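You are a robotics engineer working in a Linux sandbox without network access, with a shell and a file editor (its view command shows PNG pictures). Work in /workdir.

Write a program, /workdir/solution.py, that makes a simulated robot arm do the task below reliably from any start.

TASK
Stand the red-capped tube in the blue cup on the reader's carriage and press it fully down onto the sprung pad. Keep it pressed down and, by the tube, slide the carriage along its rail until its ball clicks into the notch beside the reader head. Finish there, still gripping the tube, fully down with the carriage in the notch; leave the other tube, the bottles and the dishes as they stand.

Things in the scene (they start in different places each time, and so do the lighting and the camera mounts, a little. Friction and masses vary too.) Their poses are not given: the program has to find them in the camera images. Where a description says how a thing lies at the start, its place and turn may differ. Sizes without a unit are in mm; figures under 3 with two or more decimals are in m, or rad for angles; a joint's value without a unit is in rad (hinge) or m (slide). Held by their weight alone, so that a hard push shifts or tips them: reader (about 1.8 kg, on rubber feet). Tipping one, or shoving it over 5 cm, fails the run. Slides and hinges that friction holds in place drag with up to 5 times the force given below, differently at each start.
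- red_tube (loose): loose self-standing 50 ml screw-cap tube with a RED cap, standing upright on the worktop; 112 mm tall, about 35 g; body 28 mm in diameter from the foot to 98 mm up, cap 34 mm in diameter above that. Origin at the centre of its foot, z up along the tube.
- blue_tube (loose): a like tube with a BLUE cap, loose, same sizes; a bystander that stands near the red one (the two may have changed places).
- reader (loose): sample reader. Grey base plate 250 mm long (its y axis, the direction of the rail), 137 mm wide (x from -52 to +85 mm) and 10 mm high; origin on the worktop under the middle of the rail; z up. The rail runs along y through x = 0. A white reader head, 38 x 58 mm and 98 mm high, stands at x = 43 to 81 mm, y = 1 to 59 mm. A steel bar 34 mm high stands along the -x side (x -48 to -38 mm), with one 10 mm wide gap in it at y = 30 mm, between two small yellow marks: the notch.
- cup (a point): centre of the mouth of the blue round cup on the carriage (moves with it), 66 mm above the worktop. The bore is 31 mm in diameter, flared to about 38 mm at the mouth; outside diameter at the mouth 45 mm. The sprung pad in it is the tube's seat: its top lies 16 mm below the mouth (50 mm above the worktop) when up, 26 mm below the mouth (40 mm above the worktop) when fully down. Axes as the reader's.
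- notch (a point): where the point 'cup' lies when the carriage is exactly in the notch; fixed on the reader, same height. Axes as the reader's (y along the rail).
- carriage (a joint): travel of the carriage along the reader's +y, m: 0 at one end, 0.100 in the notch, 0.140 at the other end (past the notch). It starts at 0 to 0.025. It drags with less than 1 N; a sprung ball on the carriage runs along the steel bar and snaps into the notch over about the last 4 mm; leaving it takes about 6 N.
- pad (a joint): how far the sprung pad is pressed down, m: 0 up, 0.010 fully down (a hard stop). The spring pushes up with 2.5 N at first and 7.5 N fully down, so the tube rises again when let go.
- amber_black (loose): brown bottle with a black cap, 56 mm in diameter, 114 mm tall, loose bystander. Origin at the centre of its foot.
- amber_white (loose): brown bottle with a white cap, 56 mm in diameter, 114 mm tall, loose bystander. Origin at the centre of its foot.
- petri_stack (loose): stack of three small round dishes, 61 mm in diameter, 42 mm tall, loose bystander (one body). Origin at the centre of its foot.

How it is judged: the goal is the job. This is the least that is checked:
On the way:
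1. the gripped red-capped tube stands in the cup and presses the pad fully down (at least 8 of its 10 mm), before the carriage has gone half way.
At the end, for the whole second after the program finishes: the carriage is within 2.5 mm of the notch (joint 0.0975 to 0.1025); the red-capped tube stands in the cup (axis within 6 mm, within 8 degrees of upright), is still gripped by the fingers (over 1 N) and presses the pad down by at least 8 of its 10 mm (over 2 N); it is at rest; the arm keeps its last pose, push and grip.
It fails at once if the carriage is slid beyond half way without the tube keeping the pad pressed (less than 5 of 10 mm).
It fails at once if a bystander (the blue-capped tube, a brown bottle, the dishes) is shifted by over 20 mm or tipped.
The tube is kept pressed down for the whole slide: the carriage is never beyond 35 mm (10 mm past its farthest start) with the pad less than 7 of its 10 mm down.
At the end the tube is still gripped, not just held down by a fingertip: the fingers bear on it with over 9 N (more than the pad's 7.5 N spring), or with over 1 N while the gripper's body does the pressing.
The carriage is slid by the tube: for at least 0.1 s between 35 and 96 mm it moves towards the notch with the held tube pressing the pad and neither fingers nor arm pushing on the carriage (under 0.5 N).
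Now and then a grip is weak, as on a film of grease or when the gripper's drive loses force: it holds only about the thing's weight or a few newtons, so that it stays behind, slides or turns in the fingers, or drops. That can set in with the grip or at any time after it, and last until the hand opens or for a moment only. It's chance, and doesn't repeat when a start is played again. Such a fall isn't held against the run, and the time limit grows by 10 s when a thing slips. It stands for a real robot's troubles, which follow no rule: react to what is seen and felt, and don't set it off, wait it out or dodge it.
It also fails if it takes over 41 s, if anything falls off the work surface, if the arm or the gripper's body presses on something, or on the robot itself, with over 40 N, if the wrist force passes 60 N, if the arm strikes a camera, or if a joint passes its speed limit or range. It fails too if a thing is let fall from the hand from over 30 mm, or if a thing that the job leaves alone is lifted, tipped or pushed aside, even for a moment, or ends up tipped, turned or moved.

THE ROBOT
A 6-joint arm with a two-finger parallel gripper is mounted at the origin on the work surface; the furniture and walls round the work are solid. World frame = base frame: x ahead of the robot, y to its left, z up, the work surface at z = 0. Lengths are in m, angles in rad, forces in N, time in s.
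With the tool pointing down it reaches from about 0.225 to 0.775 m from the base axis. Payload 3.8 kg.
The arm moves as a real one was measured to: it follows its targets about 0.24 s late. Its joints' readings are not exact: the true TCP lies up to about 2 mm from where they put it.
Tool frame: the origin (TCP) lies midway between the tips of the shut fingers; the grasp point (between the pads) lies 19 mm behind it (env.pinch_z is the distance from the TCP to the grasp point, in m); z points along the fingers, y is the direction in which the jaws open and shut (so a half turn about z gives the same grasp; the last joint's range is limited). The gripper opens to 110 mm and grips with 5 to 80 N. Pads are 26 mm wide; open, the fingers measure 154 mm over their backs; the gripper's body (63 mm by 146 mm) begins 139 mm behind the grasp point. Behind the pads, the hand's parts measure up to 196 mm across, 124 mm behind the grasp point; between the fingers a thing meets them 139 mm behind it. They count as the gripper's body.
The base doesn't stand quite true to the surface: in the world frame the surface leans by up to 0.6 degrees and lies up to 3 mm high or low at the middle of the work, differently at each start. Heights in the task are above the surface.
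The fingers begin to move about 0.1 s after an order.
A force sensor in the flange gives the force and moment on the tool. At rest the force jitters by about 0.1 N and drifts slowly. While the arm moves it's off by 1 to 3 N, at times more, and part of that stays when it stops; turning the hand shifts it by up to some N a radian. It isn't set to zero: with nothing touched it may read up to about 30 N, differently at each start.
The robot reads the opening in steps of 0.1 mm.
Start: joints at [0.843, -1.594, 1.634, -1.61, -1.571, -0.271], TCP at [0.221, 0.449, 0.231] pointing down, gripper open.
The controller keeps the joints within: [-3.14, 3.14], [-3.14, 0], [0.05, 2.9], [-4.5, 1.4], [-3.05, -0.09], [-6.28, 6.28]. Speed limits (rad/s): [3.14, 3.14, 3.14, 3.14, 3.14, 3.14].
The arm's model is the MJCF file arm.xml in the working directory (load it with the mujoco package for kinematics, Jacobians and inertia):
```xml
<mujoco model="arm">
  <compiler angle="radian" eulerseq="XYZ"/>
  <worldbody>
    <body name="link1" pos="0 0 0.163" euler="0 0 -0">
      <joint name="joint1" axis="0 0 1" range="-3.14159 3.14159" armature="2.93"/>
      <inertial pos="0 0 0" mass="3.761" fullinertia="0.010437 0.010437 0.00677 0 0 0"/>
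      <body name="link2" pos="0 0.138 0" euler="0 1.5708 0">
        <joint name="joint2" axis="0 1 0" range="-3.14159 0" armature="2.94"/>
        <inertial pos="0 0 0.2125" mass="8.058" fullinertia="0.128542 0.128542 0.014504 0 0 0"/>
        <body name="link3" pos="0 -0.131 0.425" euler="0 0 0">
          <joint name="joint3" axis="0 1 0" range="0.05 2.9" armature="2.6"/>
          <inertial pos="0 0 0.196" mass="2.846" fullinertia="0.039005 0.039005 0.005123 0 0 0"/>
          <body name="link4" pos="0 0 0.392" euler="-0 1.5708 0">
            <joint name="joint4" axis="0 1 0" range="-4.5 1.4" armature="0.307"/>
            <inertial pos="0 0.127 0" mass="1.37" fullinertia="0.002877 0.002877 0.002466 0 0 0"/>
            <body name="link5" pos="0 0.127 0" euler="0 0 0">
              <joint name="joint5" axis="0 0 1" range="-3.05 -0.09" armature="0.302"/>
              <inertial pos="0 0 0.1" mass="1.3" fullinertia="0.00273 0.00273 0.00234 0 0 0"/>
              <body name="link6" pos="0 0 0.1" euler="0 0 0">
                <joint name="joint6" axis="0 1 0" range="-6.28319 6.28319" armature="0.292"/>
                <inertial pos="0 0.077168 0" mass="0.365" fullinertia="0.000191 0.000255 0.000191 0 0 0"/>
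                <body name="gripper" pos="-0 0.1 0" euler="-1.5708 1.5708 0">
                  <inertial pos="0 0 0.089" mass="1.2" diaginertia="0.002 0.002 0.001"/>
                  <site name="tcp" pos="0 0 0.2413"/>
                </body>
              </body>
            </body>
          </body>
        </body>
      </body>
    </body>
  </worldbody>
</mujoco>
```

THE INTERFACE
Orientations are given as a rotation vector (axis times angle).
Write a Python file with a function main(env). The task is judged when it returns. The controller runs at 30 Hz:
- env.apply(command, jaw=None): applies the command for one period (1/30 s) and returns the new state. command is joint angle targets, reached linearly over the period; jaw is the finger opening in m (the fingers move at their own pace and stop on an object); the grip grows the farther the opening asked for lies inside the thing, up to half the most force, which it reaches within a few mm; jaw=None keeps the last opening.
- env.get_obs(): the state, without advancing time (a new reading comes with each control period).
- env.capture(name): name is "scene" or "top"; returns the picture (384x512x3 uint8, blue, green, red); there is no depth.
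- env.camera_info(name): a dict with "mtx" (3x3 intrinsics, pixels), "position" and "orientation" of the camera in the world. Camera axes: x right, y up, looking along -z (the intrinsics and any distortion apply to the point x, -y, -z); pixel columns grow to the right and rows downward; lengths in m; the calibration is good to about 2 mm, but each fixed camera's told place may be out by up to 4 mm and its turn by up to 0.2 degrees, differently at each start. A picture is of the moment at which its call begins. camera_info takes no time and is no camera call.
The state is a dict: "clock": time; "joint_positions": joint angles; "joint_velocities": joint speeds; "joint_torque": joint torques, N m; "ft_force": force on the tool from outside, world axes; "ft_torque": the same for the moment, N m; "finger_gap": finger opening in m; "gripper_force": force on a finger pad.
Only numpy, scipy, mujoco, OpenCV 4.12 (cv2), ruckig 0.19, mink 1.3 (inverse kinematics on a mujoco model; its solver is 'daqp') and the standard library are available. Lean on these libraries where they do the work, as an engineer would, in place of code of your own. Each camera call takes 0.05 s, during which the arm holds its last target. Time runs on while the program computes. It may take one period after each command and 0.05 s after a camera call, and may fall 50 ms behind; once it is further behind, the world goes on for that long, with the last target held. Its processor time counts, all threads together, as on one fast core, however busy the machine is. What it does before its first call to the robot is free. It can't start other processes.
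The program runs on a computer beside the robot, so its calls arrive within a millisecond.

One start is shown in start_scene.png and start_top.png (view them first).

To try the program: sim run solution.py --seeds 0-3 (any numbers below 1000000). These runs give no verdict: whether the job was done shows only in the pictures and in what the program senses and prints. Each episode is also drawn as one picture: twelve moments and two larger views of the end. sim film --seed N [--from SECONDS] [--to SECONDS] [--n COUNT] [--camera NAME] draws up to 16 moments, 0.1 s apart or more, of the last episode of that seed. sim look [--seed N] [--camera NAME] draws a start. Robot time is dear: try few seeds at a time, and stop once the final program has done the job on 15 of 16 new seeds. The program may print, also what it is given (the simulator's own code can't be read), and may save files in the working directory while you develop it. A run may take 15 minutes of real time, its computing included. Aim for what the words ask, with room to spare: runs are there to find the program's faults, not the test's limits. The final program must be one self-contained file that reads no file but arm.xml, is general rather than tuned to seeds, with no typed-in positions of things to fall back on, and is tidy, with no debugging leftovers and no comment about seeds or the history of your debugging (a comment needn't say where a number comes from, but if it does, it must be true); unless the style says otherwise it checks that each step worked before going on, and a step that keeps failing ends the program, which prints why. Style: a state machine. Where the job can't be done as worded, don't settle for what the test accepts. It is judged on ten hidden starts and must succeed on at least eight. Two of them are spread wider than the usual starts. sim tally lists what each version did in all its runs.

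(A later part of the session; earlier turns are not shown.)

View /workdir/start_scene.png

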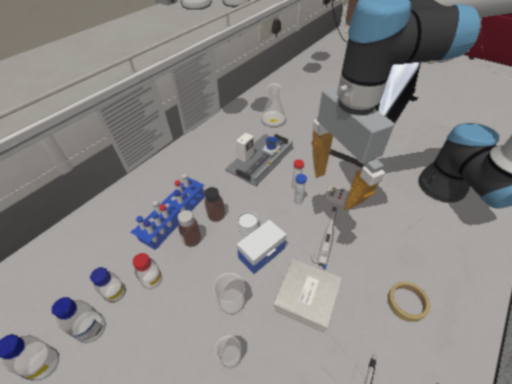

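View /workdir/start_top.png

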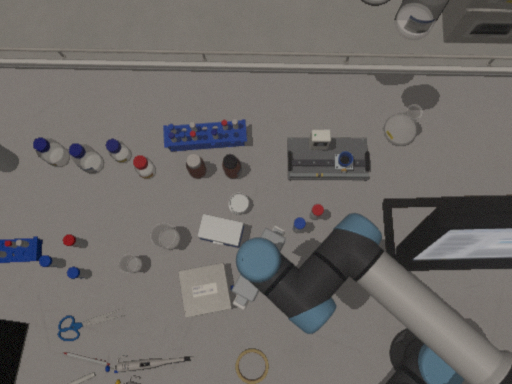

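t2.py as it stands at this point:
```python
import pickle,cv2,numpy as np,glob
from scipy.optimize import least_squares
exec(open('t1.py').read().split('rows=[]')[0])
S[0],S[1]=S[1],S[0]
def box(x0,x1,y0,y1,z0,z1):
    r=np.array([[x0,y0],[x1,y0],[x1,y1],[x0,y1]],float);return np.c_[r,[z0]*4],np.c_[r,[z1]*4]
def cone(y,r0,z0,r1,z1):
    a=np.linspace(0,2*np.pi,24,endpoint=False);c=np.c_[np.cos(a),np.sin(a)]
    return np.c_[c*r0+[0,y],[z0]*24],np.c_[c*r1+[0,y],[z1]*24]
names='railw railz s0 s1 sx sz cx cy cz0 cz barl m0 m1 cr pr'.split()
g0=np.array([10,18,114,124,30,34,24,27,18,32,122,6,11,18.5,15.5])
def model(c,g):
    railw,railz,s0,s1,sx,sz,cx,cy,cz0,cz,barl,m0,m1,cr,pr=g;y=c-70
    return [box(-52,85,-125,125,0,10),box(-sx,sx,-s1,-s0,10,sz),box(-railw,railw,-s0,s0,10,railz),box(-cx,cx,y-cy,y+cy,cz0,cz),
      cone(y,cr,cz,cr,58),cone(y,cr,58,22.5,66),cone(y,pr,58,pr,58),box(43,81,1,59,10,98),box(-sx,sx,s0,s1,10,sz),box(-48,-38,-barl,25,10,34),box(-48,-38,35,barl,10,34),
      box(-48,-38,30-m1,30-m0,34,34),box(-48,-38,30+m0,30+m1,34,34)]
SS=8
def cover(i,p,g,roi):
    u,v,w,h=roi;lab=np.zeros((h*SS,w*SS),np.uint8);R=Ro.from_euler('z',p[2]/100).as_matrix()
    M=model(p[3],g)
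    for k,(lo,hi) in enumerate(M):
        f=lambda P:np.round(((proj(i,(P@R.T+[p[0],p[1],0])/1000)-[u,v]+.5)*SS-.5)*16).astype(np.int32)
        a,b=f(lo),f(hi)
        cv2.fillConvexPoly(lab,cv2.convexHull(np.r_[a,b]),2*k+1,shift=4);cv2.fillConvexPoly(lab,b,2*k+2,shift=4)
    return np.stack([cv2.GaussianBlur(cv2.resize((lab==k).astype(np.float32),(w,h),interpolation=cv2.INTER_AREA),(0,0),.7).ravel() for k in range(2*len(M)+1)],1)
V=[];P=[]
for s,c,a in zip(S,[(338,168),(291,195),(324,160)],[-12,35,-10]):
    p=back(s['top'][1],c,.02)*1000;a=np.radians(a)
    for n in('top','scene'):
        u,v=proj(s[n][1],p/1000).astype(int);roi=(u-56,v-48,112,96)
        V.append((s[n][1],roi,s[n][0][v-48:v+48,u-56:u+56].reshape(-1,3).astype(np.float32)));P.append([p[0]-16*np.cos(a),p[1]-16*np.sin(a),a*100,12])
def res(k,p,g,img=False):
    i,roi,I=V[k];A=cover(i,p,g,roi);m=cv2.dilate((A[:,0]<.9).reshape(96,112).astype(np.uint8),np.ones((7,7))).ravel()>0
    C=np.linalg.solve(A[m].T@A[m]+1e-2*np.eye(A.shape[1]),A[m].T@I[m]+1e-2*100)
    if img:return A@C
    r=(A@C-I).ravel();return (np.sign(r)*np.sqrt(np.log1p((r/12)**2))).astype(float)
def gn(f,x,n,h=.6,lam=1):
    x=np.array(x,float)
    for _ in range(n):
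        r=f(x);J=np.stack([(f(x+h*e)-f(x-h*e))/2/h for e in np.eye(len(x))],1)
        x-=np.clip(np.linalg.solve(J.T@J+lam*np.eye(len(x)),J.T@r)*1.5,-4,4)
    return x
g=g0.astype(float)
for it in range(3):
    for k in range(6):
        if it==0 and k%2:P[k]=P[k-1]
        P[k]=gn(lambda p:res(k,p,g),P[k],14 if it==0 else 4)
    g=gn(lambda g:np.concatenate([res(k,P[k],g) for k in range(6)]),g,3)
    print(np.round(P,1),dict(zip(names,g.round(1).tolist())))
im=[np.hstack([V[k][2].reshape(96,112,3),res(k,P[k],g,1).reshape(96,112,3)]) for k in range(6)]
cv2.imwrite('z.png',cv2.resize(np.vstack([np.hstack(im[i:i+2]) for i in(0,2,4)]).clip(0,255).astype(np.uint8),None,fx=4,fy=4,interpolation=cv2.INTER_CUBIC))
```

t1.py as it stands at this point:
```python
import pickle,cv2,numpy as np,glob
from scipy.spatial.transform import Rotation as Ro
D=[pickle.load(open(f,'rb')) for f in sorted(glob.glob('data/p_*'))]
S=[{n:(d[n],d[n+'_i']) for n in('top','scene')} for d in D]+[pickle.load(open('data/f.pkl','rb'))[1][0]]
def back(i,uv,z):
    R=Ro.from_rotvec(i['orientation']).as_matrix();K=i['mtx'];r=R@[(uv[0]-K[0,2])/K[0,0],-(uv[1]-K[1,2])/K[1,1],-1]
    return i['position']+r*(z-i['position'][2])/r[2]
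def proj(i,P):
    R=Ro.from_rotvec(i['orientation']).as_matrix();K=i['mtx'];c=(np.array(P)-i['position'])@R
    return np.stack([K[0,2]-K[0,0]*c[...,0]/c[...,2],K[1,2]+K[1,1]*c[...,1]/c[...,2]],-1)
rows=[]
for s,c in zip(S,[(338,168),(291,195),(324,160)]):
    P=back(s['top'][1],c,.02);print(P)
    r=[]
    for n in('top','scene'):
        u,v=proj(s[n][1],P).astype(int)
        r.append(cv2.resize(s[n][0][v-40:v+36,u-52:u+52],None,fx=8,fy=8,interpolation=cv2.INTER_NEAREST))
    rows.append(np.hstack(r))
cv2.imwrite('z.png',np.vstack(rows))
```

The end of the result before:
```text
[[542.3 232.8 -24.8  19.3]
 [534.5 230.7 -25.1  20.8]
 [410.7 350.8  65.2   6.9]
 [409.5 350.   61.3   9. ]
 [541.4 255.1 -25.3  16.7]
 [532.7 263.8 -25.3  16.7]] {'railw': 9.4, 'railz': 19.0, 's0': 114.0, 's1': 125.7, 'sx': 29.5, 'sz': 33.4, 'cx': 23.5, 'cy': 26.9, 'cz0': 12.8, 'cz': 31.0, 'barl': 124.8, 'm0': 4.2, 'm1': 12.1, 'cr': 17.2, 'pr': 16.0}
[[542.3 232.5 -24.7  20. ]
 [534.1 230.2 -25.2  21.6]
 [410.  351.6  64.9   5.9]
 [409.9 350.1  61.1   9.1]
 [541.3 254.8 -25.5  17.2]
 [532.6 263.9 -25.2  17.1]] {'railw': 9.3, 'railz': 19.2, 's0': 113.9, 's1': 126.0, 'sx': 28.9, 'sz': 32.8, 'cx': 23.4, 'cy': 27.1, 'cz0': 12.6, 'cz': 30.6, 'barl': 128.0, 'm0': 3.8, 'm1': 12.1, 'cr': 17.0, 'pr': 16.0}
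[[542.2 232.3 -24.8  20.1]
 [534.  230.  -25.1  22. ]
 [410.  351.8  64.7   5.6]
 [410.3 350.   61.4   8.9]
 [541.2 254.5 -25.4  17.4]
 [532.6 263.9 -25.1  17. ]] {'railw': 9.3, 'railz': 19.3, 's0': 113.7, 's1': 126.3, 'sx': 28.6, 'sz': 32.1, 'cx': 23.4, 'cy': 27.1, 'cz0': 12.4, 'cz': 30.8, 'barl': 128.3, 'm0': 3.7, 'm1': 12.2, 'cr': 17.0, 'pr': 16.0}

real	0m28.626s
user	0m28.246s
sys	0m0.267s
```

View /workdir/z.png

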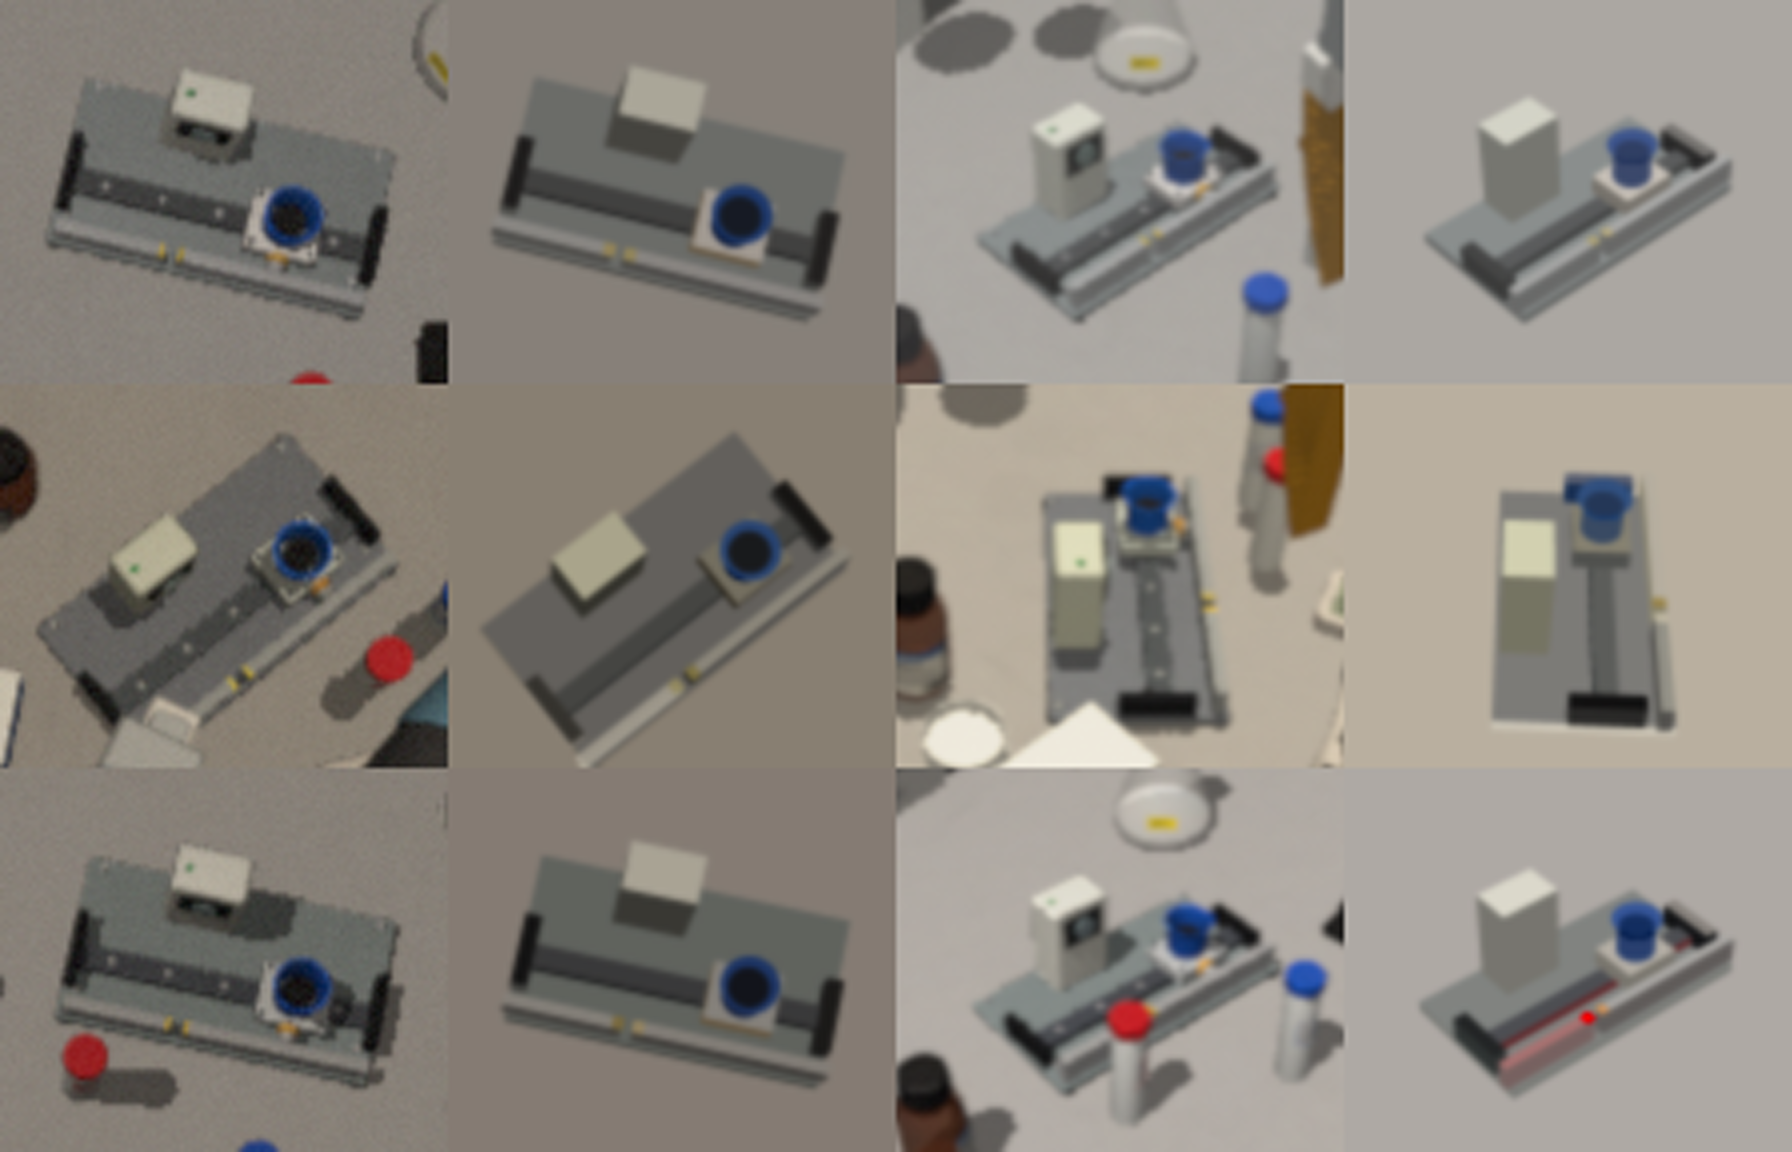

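```bash
cd /workdir; cat > t3.py <<'E'
src=open('t2.py').read().split('g=g0.astype')[0];exec(src)
P=[[542.2,232.3,-24.8,20.1],[534,230,-25.1,22],[410,351.8,64.7,5.6],[410.3,350,61.4,8.9],[541.2,254.5,-25.4,17.4],[532.6,263.9,-25.1,17]]
out=[]
for k in range(6):
    i,(u,v,w,h),I=V[k];p=P[k];Z=9
    im=cv2.resize(np.clip(I.reshape(h,w,3)*(1.4 if k%2==0 else 1),0,255).astype(np.uint8),None,fx=Z,fy=Z,interpolation=cv2.INTER_CUBIC);R=Ro.from_euler('z',p[2]/100).as_matrix()
    for lo,hi in model(p[3],g0):
        a=np.round(((proj(i,(hi@R.T+[p[0],p[1],0])/1000)-[u,v]+.5)*Z-.5)*16).astype(np.int32)
        cv2.polylines(im,[a],True,(0,255,0),1,cv2.LINE_AA,4)
    out.append(im[100:-100])
cv2.imwrite('z.png',np.vstack([np.hstack(out[i:i+2]) for i in(0,2,4)]))
E
python t3.py
```

View /workdir/z.png

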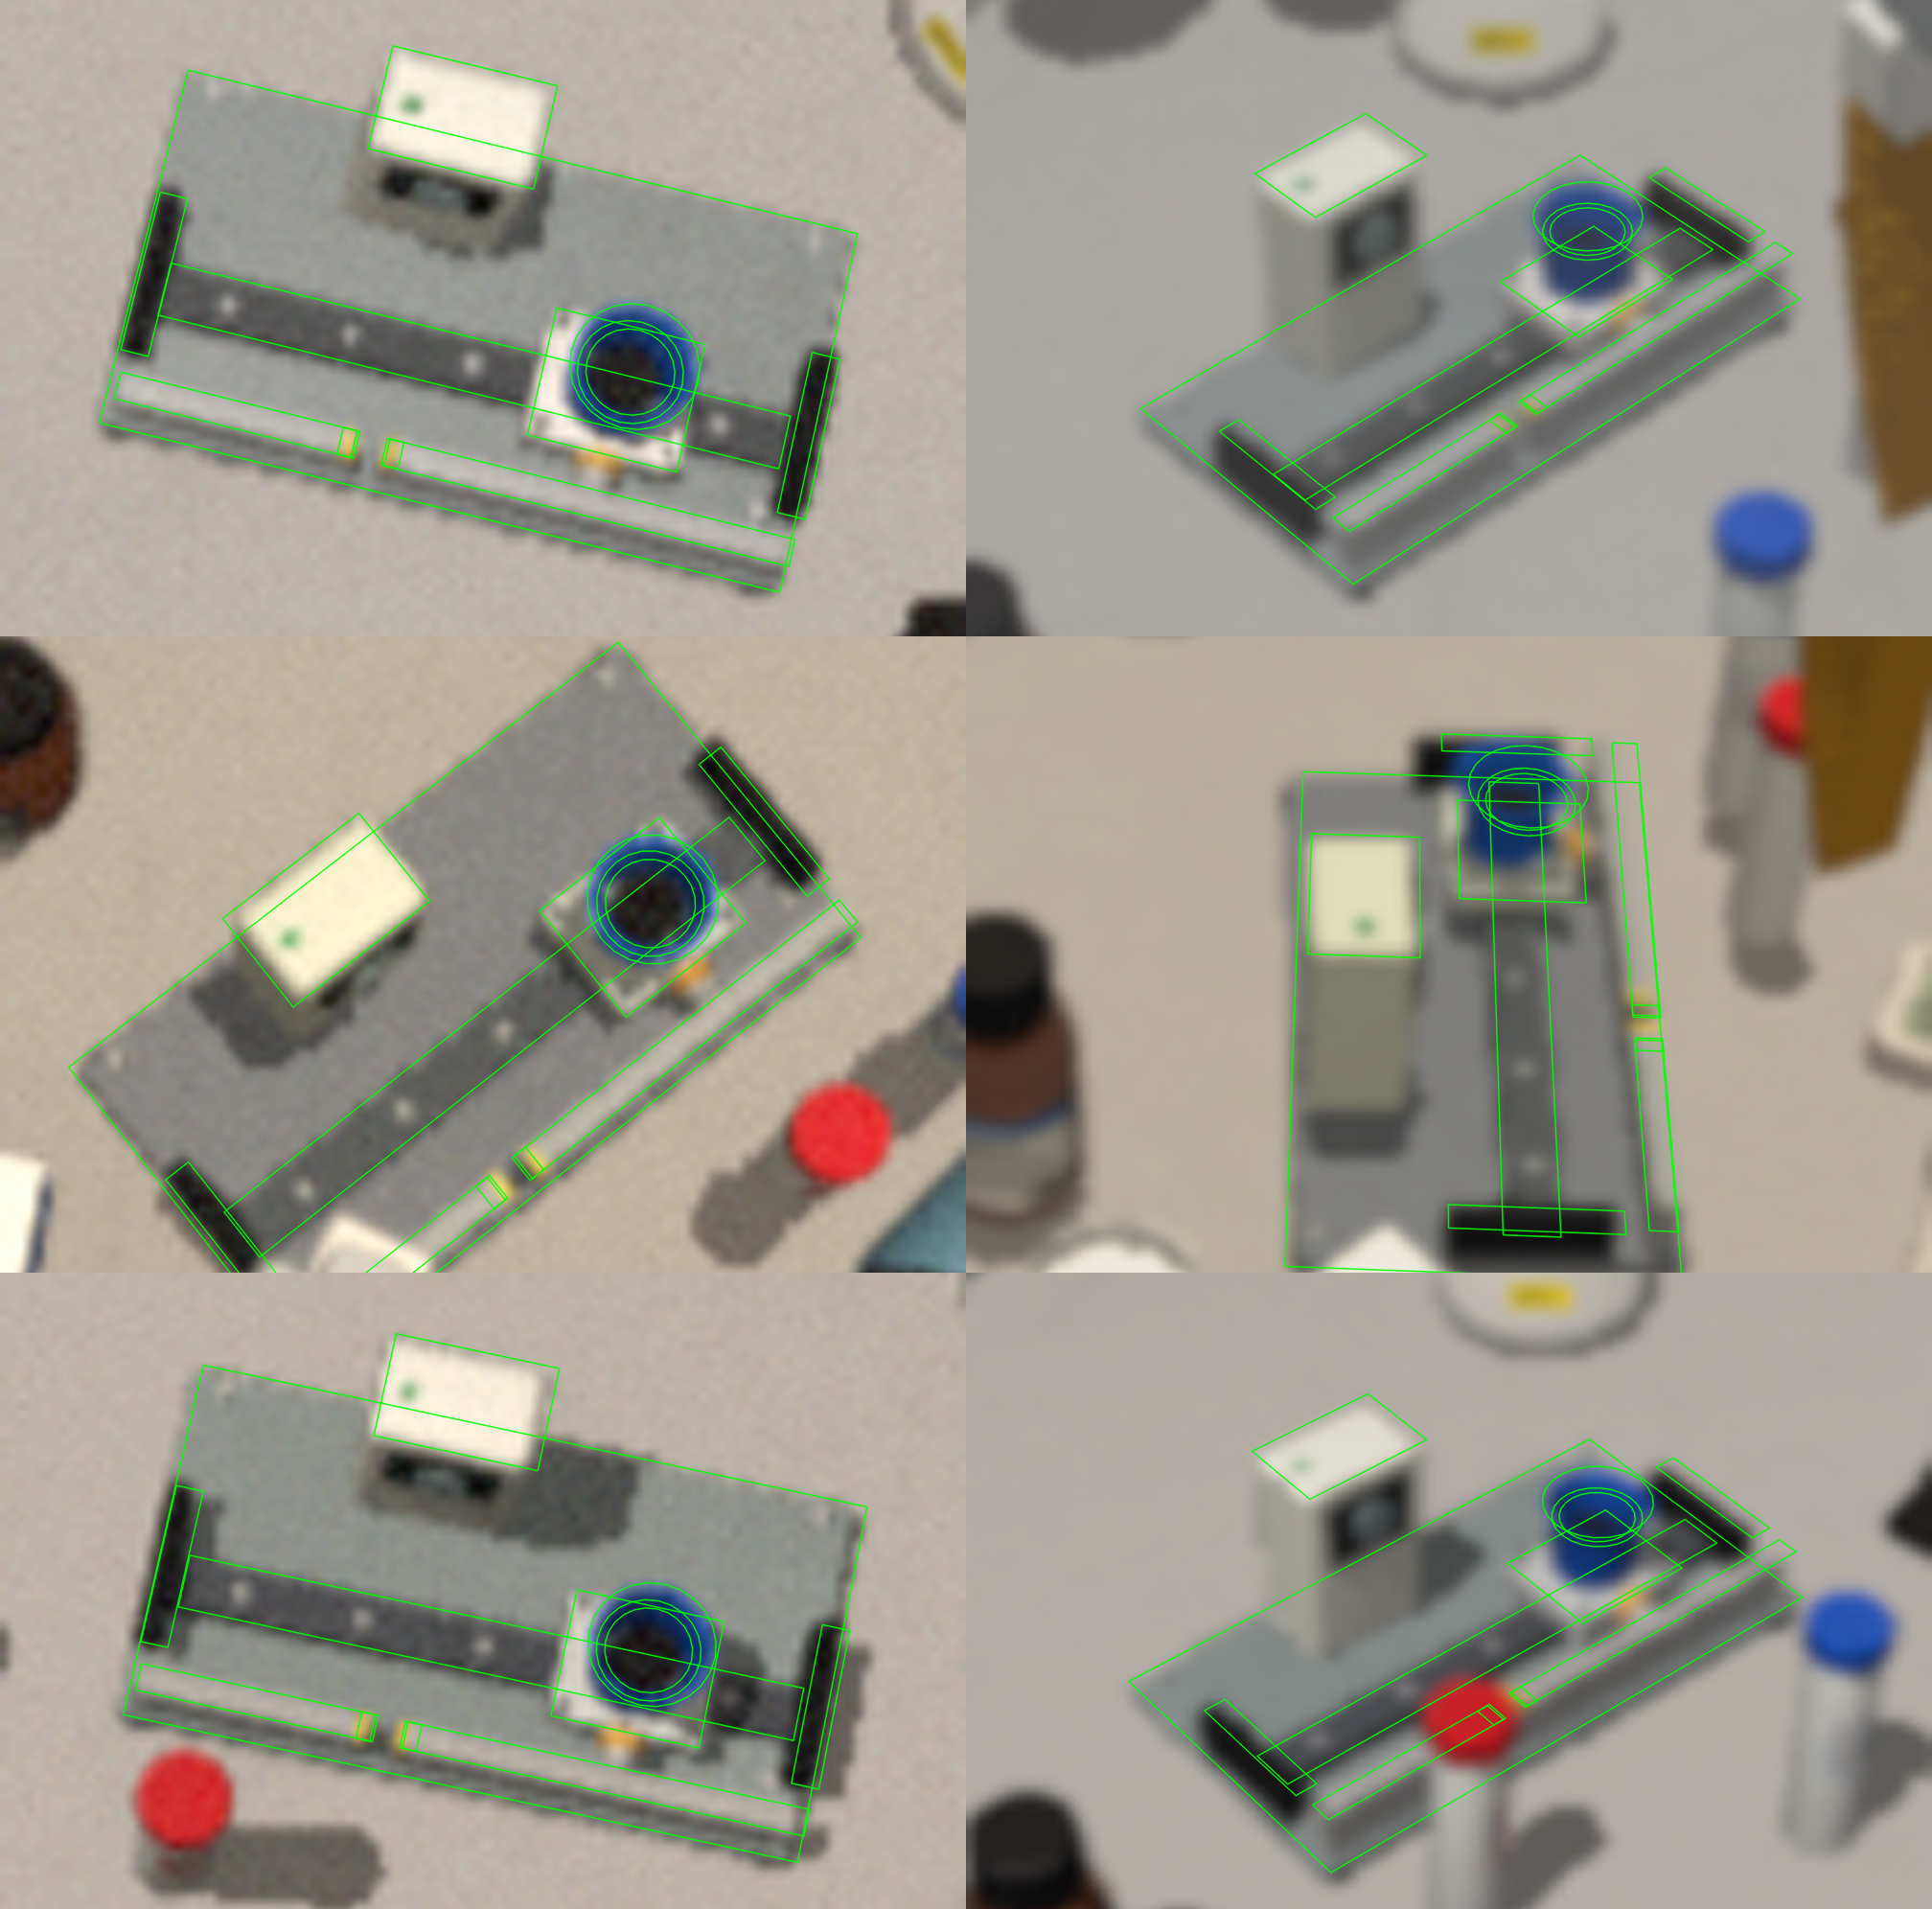

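```bash
cd /workdir; cat > part_vision.py <<'E'
import cv2
import mink
import mujoco
import numpy as np
from ruckig import InputParameter, OutputParameter, Result, Ruckig
from scipy.spatial.transform import Rotation

MM = 1e-3
DT = 1 / 30

# Things
TUBE_HEIGHT, CAP_HEIGHT, CAP_RADIUS, BODY_RADIUS = 112 * MM, 14 * MM, 17 * MM, 14 * MM
CAP_CENTRE = TUBE_HEIGHT - CAP_HEIGHT / 2
CUP_MOUTH, CUP_RADIUS = 66 * MM, 22.5 * MM
PAD_UP, PAD_DOWN = 50 * MM, 40 * MM
NOTCH_Y, NOTCH_TRAVEL = 30 * MM, 100 * MM
REACH = (0.225, 0.775)


def heading(angle):
    return np.array([np.cos(angle), np.sin(angle)])


def bearing(vector):
    return np.arctan2(vector[1], vector[0])


def nearest_equivalent(yaw, reference):
    """The yaw that gives the same grasp and lies within a quarter turn of the reference."""
    return reference + (yaw - reference + np.pi / 2) % np.pi - np.pi / 2


# ---------------------------------------------------------------- vision

class View:
    """One picture with its camera's geometry."""

    def __init__(self, image, info):
        self.image = image.astype(np.float32)
        self.position = np.asarray(info["position"], float)
        axes = Rotation.from_rotvec(info["orientation"]).as_matrix() * [1, -1, -1]
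        self.to_pixels = info["mtx"] @ axes.T
        self.focal = info["mtx"][0, 0]

    def project(self, points):
        h = (points - self.position) @ self.to_pixels.T
        return h[..., :2] / h[..., 2:]

    def locate(self, pixels, height):
        """Where the rays through the pixels meet the level plane at that height (x, y)."""
        rays = np.insert(pixels, 2, 1.0, axis=-1) @ np.linalg.inv(self.to_pixels).T
        return self.position[:2] + rays[..., :2] * (height - self.position[2]) / rays[..., 2:]

    def pixel_size(self, point):
        return (point - self.position) @ self.to_pixels[2] / self.focal

    def sample(self, points):
        """Grey levels at world points."""
        u, v = np.moveaxis(self.project(points).round().astype(int), -1, 0)
        rows, columns, _ = self.image.shape
        return self.image[v.clip(0, rows - 1), u.clip(0, columns - 1)].mean(-1)

    def colour(self, name):
        """Per pixel: how strong the colour is, and whether the pixel is mostly of it."""
        b, g, r = cv2.split(self.image)
        if name == "red":       # the second term cancels the orange of the fingers
            strength = r - g - 0.6 * np.maximum(g - b, 0)
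            return strength, (strength > 0.4 * r) & (strength > 35)
        if name == "blue":      # the second term cancels the pale blue of the arm
            strength = b - g - 0.5 * np.maximum(g - r, 0) + 0.25 * (b - r)
            return strength, (strength > 0.3 * b) & (strength > 14)
        strength = r - g        # brown
        return strength, (strength > 0.28 * r) & (strength > 10) & (r < 125)

    def blobs(self, name, height):
        """Patches of a colour, taken to lie at the given height."""
        strength, mask = self.colour(name)
        mask = cv2.morphologyEx(mask.astype(np.uint8), cv2.MORPH_CLOSE, np.ones((2, 2), np.uint8))
        contours, _ = cv2.findContours(mask, cv2.RETR_EXTERNAL, cv2.CHAIN_APPROX_NONE)
        return [Blob(self, c, strength, height) for c in contours if len(c) >= 12]


class Blob:
    """A coloured patch: its centre to a fraction of a pixel, its place and its size."""

    def __init__(self, view, contour, strength, height):
        x, y, w, h = cv2.boundingRect(contour)
        corner = np.maximum([x - 3, y - 3], 0)
        patch = strength[corner[1]:y + h + 3, corner[0]:x + w + 3]
        inside = np.zeros(patch.shape, np.uint8)
        cv2.fillConvexPoly(inside, cv2.convexHull(contour) - corner.astype(np.int32), 1)
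        level = np.percentile(patch[inside > 0], 75)
        cover = np.clip((patch / level - 0.2) / 0.5, 0, 1) * cv2.dilate(inside, np.ones((3, 3)))
        moments = cv2.moments(cover)
        self.pixel = corner + np.array([moments["m10"], moments["m01"]]) / moments["m00"]
        self.xy = view.locate(self.pixel, height)
        scale = view.pixel_size(np.append(self.xy, height))
        self.width, self.length = (np.sort(cv2.minAreaRect(contour)[1]) + 1) * scale
        u, v = (np.array([x + w / 2, y + h / 2]) - corner).astype(int)
        self.hollow = patch[v - 1:v + 1, u - 1:u + 1].mean() < 0.4 * level


def box(x0, x1, y0, y1, z0, z1):
    """A solid, given as its lower and upper outline."""
    outline = np.array([[x0, y0], [x1, y0], [x1, y1], [x0, y1]], float)
    return np.insert(outline, 2, z0, axis=1), np.insert(outline, 2, z1, axis=1)


def cone(y, r0, z0, r1, z1):
    ring = heading(np.linspace(0, 2 * np.pi, 24, endpoint=False)).T
    return (np.insert(ring * r0 + [0, y], 2, z0, axis=1),
            np.insert(ring * r1 + [0, y], 2, z1, axis=1))


def reader_solids(y):
    """What the top camera sees of the reader with its cup at y, in mm, in drawing order."""
    return [
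        box(-52, 85, -125, 125, 0, 10),             # plate
        box(-10, 10, -114, 114, 10, 18),            # rail
        box(-30, 30, -124, -114, 10, 32),           # end stops
        box(-30, 30, 114, 124, 10, 32),
        box(-24, 24, y - 27, y + 27, 20, 31),       # carriage
        box(-31, -23, y - 7, y + 7, 31, 31),        # ball holder
        box(-48, -38, -122, 25, 10, 34),            # bar
        box(-48, -38, 35, 122, 10, 34),
        box(-48, -38, 20, 25, 34, 34),              # marks
        box(-48, -38, 35, 40, 34, 34),
        box(45, 80, 3, 57, 10, 96),                 # head
        box(44, 44, 10, 50, 52, 88),                # its window
        cone(y, 18, 56, 22.5, 66),                  # cup
        cone(y, 15, 54, 15, 54),                    # pad
    ]


class Reader:
    """The reader's pose, found by drawing its model over the top camera's picture."""

    OVERSAMPLE, WINDOW = 5, 54

    def __init__(self, view, cup_xy):
        self.view = view
        pose = self.coarse_pose(cup_xy)
        centre = view.project(self.to_world(pose, np.array([16.0, 0, 20])))
        size = np.array(view.image.shape[1::-1])
        self.corner = np.clip(centre.astype(int) - self.WINDOW, 0, size - 2 * self.WINDOW)
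        pose, self.match = self.refine(pose)
        self.cup, self.rail = pose[:2] * MM, heading(pose[2] / 100 + np.pi / 2)
        self.to_notch = NOTCH_Y - pose[3] * MM

    @staticmethod
    def to_world(pose, points):
        """Pose: the cup's x and y (mm), the turn (rad / 100), the cup's y on the reader (mm)."""
        turn = Rotation.from_rotvec([0, 0, pose[2] / 100]).as_matrix()
        return ((points - [0, pose[3], 0]) @ turn.T + [pose[0], pose[1], 0]) * MM

    def coarse_pose(self, cup_xy):
        head = np.array([[x, y, 96] for x in (51, 62, 73) for y in (9, 30, 51)], float)
        stops = np.array([[x, y, 30] for x in (-22, 0, 22) for y in (-119, 119)], float)
        poses = [np.array([*cup_xy / MM, turn, y])
                 for turn in np.arange(-314, 314, 4) for y in np.arange(-70, -39, 6)]
        marks = np.array([self.to_world(pose, np.vstack([head, stops])) for pose in poses])
        grey = self.view.sample(marks)
        return poses[np.argmax(grey[:, :len(head)].mean(1) - grey[:, len(head):].mean(1))]

    def faces(self, pose):
        """An oversampled picture of face numbers; 0 is the worktop."""
        labels = np.zeros((2 * self.WINDOW * self.OVERSAMPLE,) * 2, np.uint8)
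        for k, solid in enumerate(reader_solids(pose[3])):
            pixels = self.view.project(self.to_world(pose, np.vstack(solid))) - self.corner
            fine = (((pixels + 0.5) * self.OVERSAMPLE - 0.5) * 16).round().astype(np.int32)
            cv2.fillConvexPoly(labels, cv2.convexHull(fine), 2 * k + 1, shift=4)
            cv2.fillConvexPoly(labels, fine[len(fine) // 2:], 2 * k + 2, shift=4)
        return labels

    def shrink(self, fine):
        """An oversampled picture as the camera would give it, one row per pixel."""
        small = cv2.resize(fine, (2 * self.WINDOW,) * 2, interpolation=cv2.INTER_AREA)
        return cv2.GaussianBlur(small.astype(np.float32), (0, 0), 0.65).reshape(len(small) ** 2, -1)

    def refine(self, pose):
        """Fit face colours and pose by turns; shadows and clutter are weighted down."""
        (u, v), n = self.corner, 2 * self.WINDOW
        seen = self.view.image[v:v + n, u:u + n].reshape(-1, 3)
        weight = np.ones(n * n)
        for _ in range(9):
            labels = self.faces(pose)
            cover = np.hstack([self.shrink(cv2.compare(labels, k, cv2.CMP_EQ)) / 255
                               for k in range(labels.max() + 1)])
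            weighted, ridge = cover.T * weight, 0.05 * np.eye(cover.shape[1])
            colours = np.linalg.solve(weighted @ cover + ridge, weighted @ seen + 0.05 * seen.mean())
            error = seen - cover @ colours
            weight = 1 / (1 + (error ** 2).mean(1) / 15 ** 2)
            palette = np.zeros((256, 1, 3), np.uint8)
            palette[:len(colours), 0] = colours.clip(0, 255)

            def drawn(at):
                return self.shrink(cv2.applyColorMap(self.faces(at), palette)).ravel()

            slopes = np.array([drawn(pose + h) - drawn(pose - h) for h in 0.5 * np.eye(4)])
            weighted = slopes * weight.repeat(3)
            step = np.linalg.lstsq(weighted @ slopes.T, weighted @ error.ravel(), rcond=None)[0]
            pose = pose + np.clip(1.5 * step, -3, 3)
            if np.abs(step).max() < 0.05:
                break
        on_reader = cover[:, 0] < 0.5
        return pose, 1 - error[on_reader].var() / seen[on_reader].var()


def within_reach(xy):
    return REACH[0] < np.linalg.norm(xy) < REACH[1]


def find_reader(top):
    cups = [b for b in top.blobs("blue", CUP_MOUTH)
            if b.hollow and 36 * MM < b.length < 58 * MM and within_reach(b.xy)]
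    readers = [r for r in (Reader(top, b.xy) for b in cups) if r.match > 0.5]
    return max(readers, key=lambda r: r.match, default=None)


def find_caps(view, name, height=CAP_CENTRE):
    return [b for b in view.blobs(name, height)
            if not b.hollow and b.width > 26 * MM and b.length < 43 * MM and within_reach(b.xy)]
E
cat > t4.py <<'E'
import pickle,time,glob
exec(open('part_vision.py').read())
cv2.setNumThreads(1)
I=pickle.load(open('data/f.pkl','rb'))[1][0]
np.set_printoptions(precision=1,suppress=True,linewidth=200)
out=[]
for s in range(24):
    im=cv2.imread(f'looks/top_{s}.png');v=View(im,I['top'][1]);t=time.time()
    r=find_reader(v);t=time.time()-t
    print(s,'%.2f'%t,r and (r.cup*1e3,round(np.degrees(bearing(r.rail)),1),round(r.to_notch*1e3,1),round(r.match,2)),[(n,b.xy*1e3,round(b.width*1e3),round(b.length*1e3)) for n in('red','blue') for b in find_caps(v,n)])
    o=im.copy()
    for n,c in(('brown',(0,255,255)),('red',(0,0,255)),('blue',(255,0,0))):o[v.colour(n)[1]]=c
    out.append(o[100:270,170:420])
cv2.imwrite('z.png',cv2.resize(np.vstack([np.hstack(out[i*4:i*4+4]) for i in range(6)]),None,fx=1.8,fy=1.8))
E
OMP_NUM_THREADS=1 python t4.py
```

View /workdir/z.png

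```text
0 0.18 (array([503.4, 166.9]), np.float64(73.8), np.float64(80.5), np.float64(0.9)) [('red', array([361.9, 170.2]), 29, 35), ('blue', array([337.1, 331.4]), 33, 35)]
1 0.35 (array([463. , 303.7]), np.float64(126.9), np.float64(95.1), np.float64(0.71)) [('red', array([371.2, 248. ]), 34, 36), ('blue', array([417.4, 189.6]), 32, 32)]
2 0.23 (array([527.9, 204.5]), np.float64(75.6), np.float64(83.3), np.float64(0.83)) [('red', array([468.5, 371.8]), 32, 32), ('blue', array([385.1, 249.6]), 32, 35)]
3 0.19 (array([555.1, 148. ]), np.float64(102.1), np.float64(97.3), np.float64(0.9)) [('red', array([426.2, 274.8]), 32, 35), ('blue', array([380.9, 338.8]), 34, 36)]
4 0.17 (array([498.5, 286.5]), np.float64(80.0), np.float64(85.9), np.float64(0.91)) [('red', array([361.3, 184.4]), 32, 38), ('blue', array([319.5, 361.5]), 34, 34)]
5 0.23 (array([520.8, 256.8]), np.float64(89.9), np.float64(98.7), np.float64(0.89)) [('red', array([469.4, 135.1]), 32, 35), ('blue', array([408.3, 304.4]), 32, 35)]
6 0.34 (array([464.3, 335.3]), np.float64(87.5), np.float64(75.2), np.float64(0.88)) [('red', array([352.1, 332.6]), 32, 32)]
7 0.33 (array([481.5, 214. ]), np.float64(75.1), np.float64(95.2), np.float64(0.88)) [('red', array([303.6, 355.8]), 33, 35), ('blue', array([373.2, 225. ]), 27, 37)]
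8 0.35 (array([564.5, 226.6]), np.float64(100.8), np.float64(78.3), np.float64(0.91)) [('red', array([417.7, 348.3]), 34, 34), ('blue', array([334.7, 327.7]), 32, 35)]
9 0.37 (array([447.1, 181.5]), np.float64(97.6), np.float64(80.7), np.float64(0.83)) [('red', array([324.9, 347. ]), 34, 35), ('blue', array([329.8, 253.3]), 33, 35)]
10 0.14 (array([544.3, 208.4]), np.float64(82.3), np.float64(89.0), np.float64(0.87)) [('red', array([443.5, 320.2]), 32, 35), ('blue', array([371.3, 328. ]), 32, 35)]
11 0.33 (array([451. , 182.5]), np.float64(60.4), np.float64(96.1), np.float64(0.82)) [('red', array([341.7, 311.4]), 33, 35), ('blue', array([391.7, 275.2]), 35, 35)]
12 0.26 (array([437.1, 234.9]), np.float64(59.5), np.float64(92.2), np.float64(0.9)) [('red', array([406.2, 389.2]), 32, 35), ('blue', array([355.7, 277.5]), 32, 32)]
13 0.30 (array([502.9, 177.8]), np.float64(80.4), np.float64(99.6), np.float64(0.9)) [('red', array([400.6, 273.2]), 34, 35), ('blue', array([382.3, 349.2]), 32, 35)]
14 0.34 (array([511.8, 221.6]), np.float64(77.2), np.float64(85.3), np.float64(0.89)) [('red', array([453.9, 391.4]), 35, 35)]
15 0.23 (array([501.8, 349.9]), np.float64(93.7), np.float64(87.6), np.float64(0.88)) [('red', array([428.9, 122.6]), 32, 35), ('blue', array([379.8, 354.5]), 32, 35)]
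16 0.33 (array([504.1, 251.6]), np.float64(66.1), np.float64(84.7), np.float64(0.88)) [('red', array([431.9, 353.5]), 32, 32), ('blue', array([353.8, 232.4]), 29, 33)]
17 0.20 (array([535. , 233.2]), np.float64(90.6), np.float64(96.6), np.float64(0.83)) [('red', array([299.4, 352.3]), 32, 34), ('blue', array([376.4, 217.6]), 32, 35)]
18 0.19 (array([410.5, 223.4]), np.float64(83.7), np.float64(75.6), np.float64(0.89)) []
19 0.16 (array([472.3, 262.3]), np.float64(77.9), np.float64(92.3), np.float64(0.91)) [('red', array([375.6, 388.1]), 34, 35)]
20 0.34 (array([515.4, 294.7]), np.float64(73.4), np.float64(94.0), np.float64(0.75)) [('red', array([392. , 388.7]), 32, 35)]
21 0.33 (array([512.5, 226.6]), np.float64(86.7), np.float64(85.5), np.float64(0.81)) [('red', array([400.6, 238.6]), 33, 34), ('blue', array([327.6, 345.4]), 32, 35)]
22 0.20 (array([494.2, 212.6]), np.float64(77.8), np.float64(88.8), np.float64(0.92)) [('red', array([319.5, 237. ]), 32, 34), ('blue', array([375.9, 272.5]), 32, 35)]
23 0.25 (array([528.5, 182.3]), np.float64(82.6), np.float64(82.4), np.float64(0.83)) [('red', array([459.3, 397.6]), 32, 35)]
```

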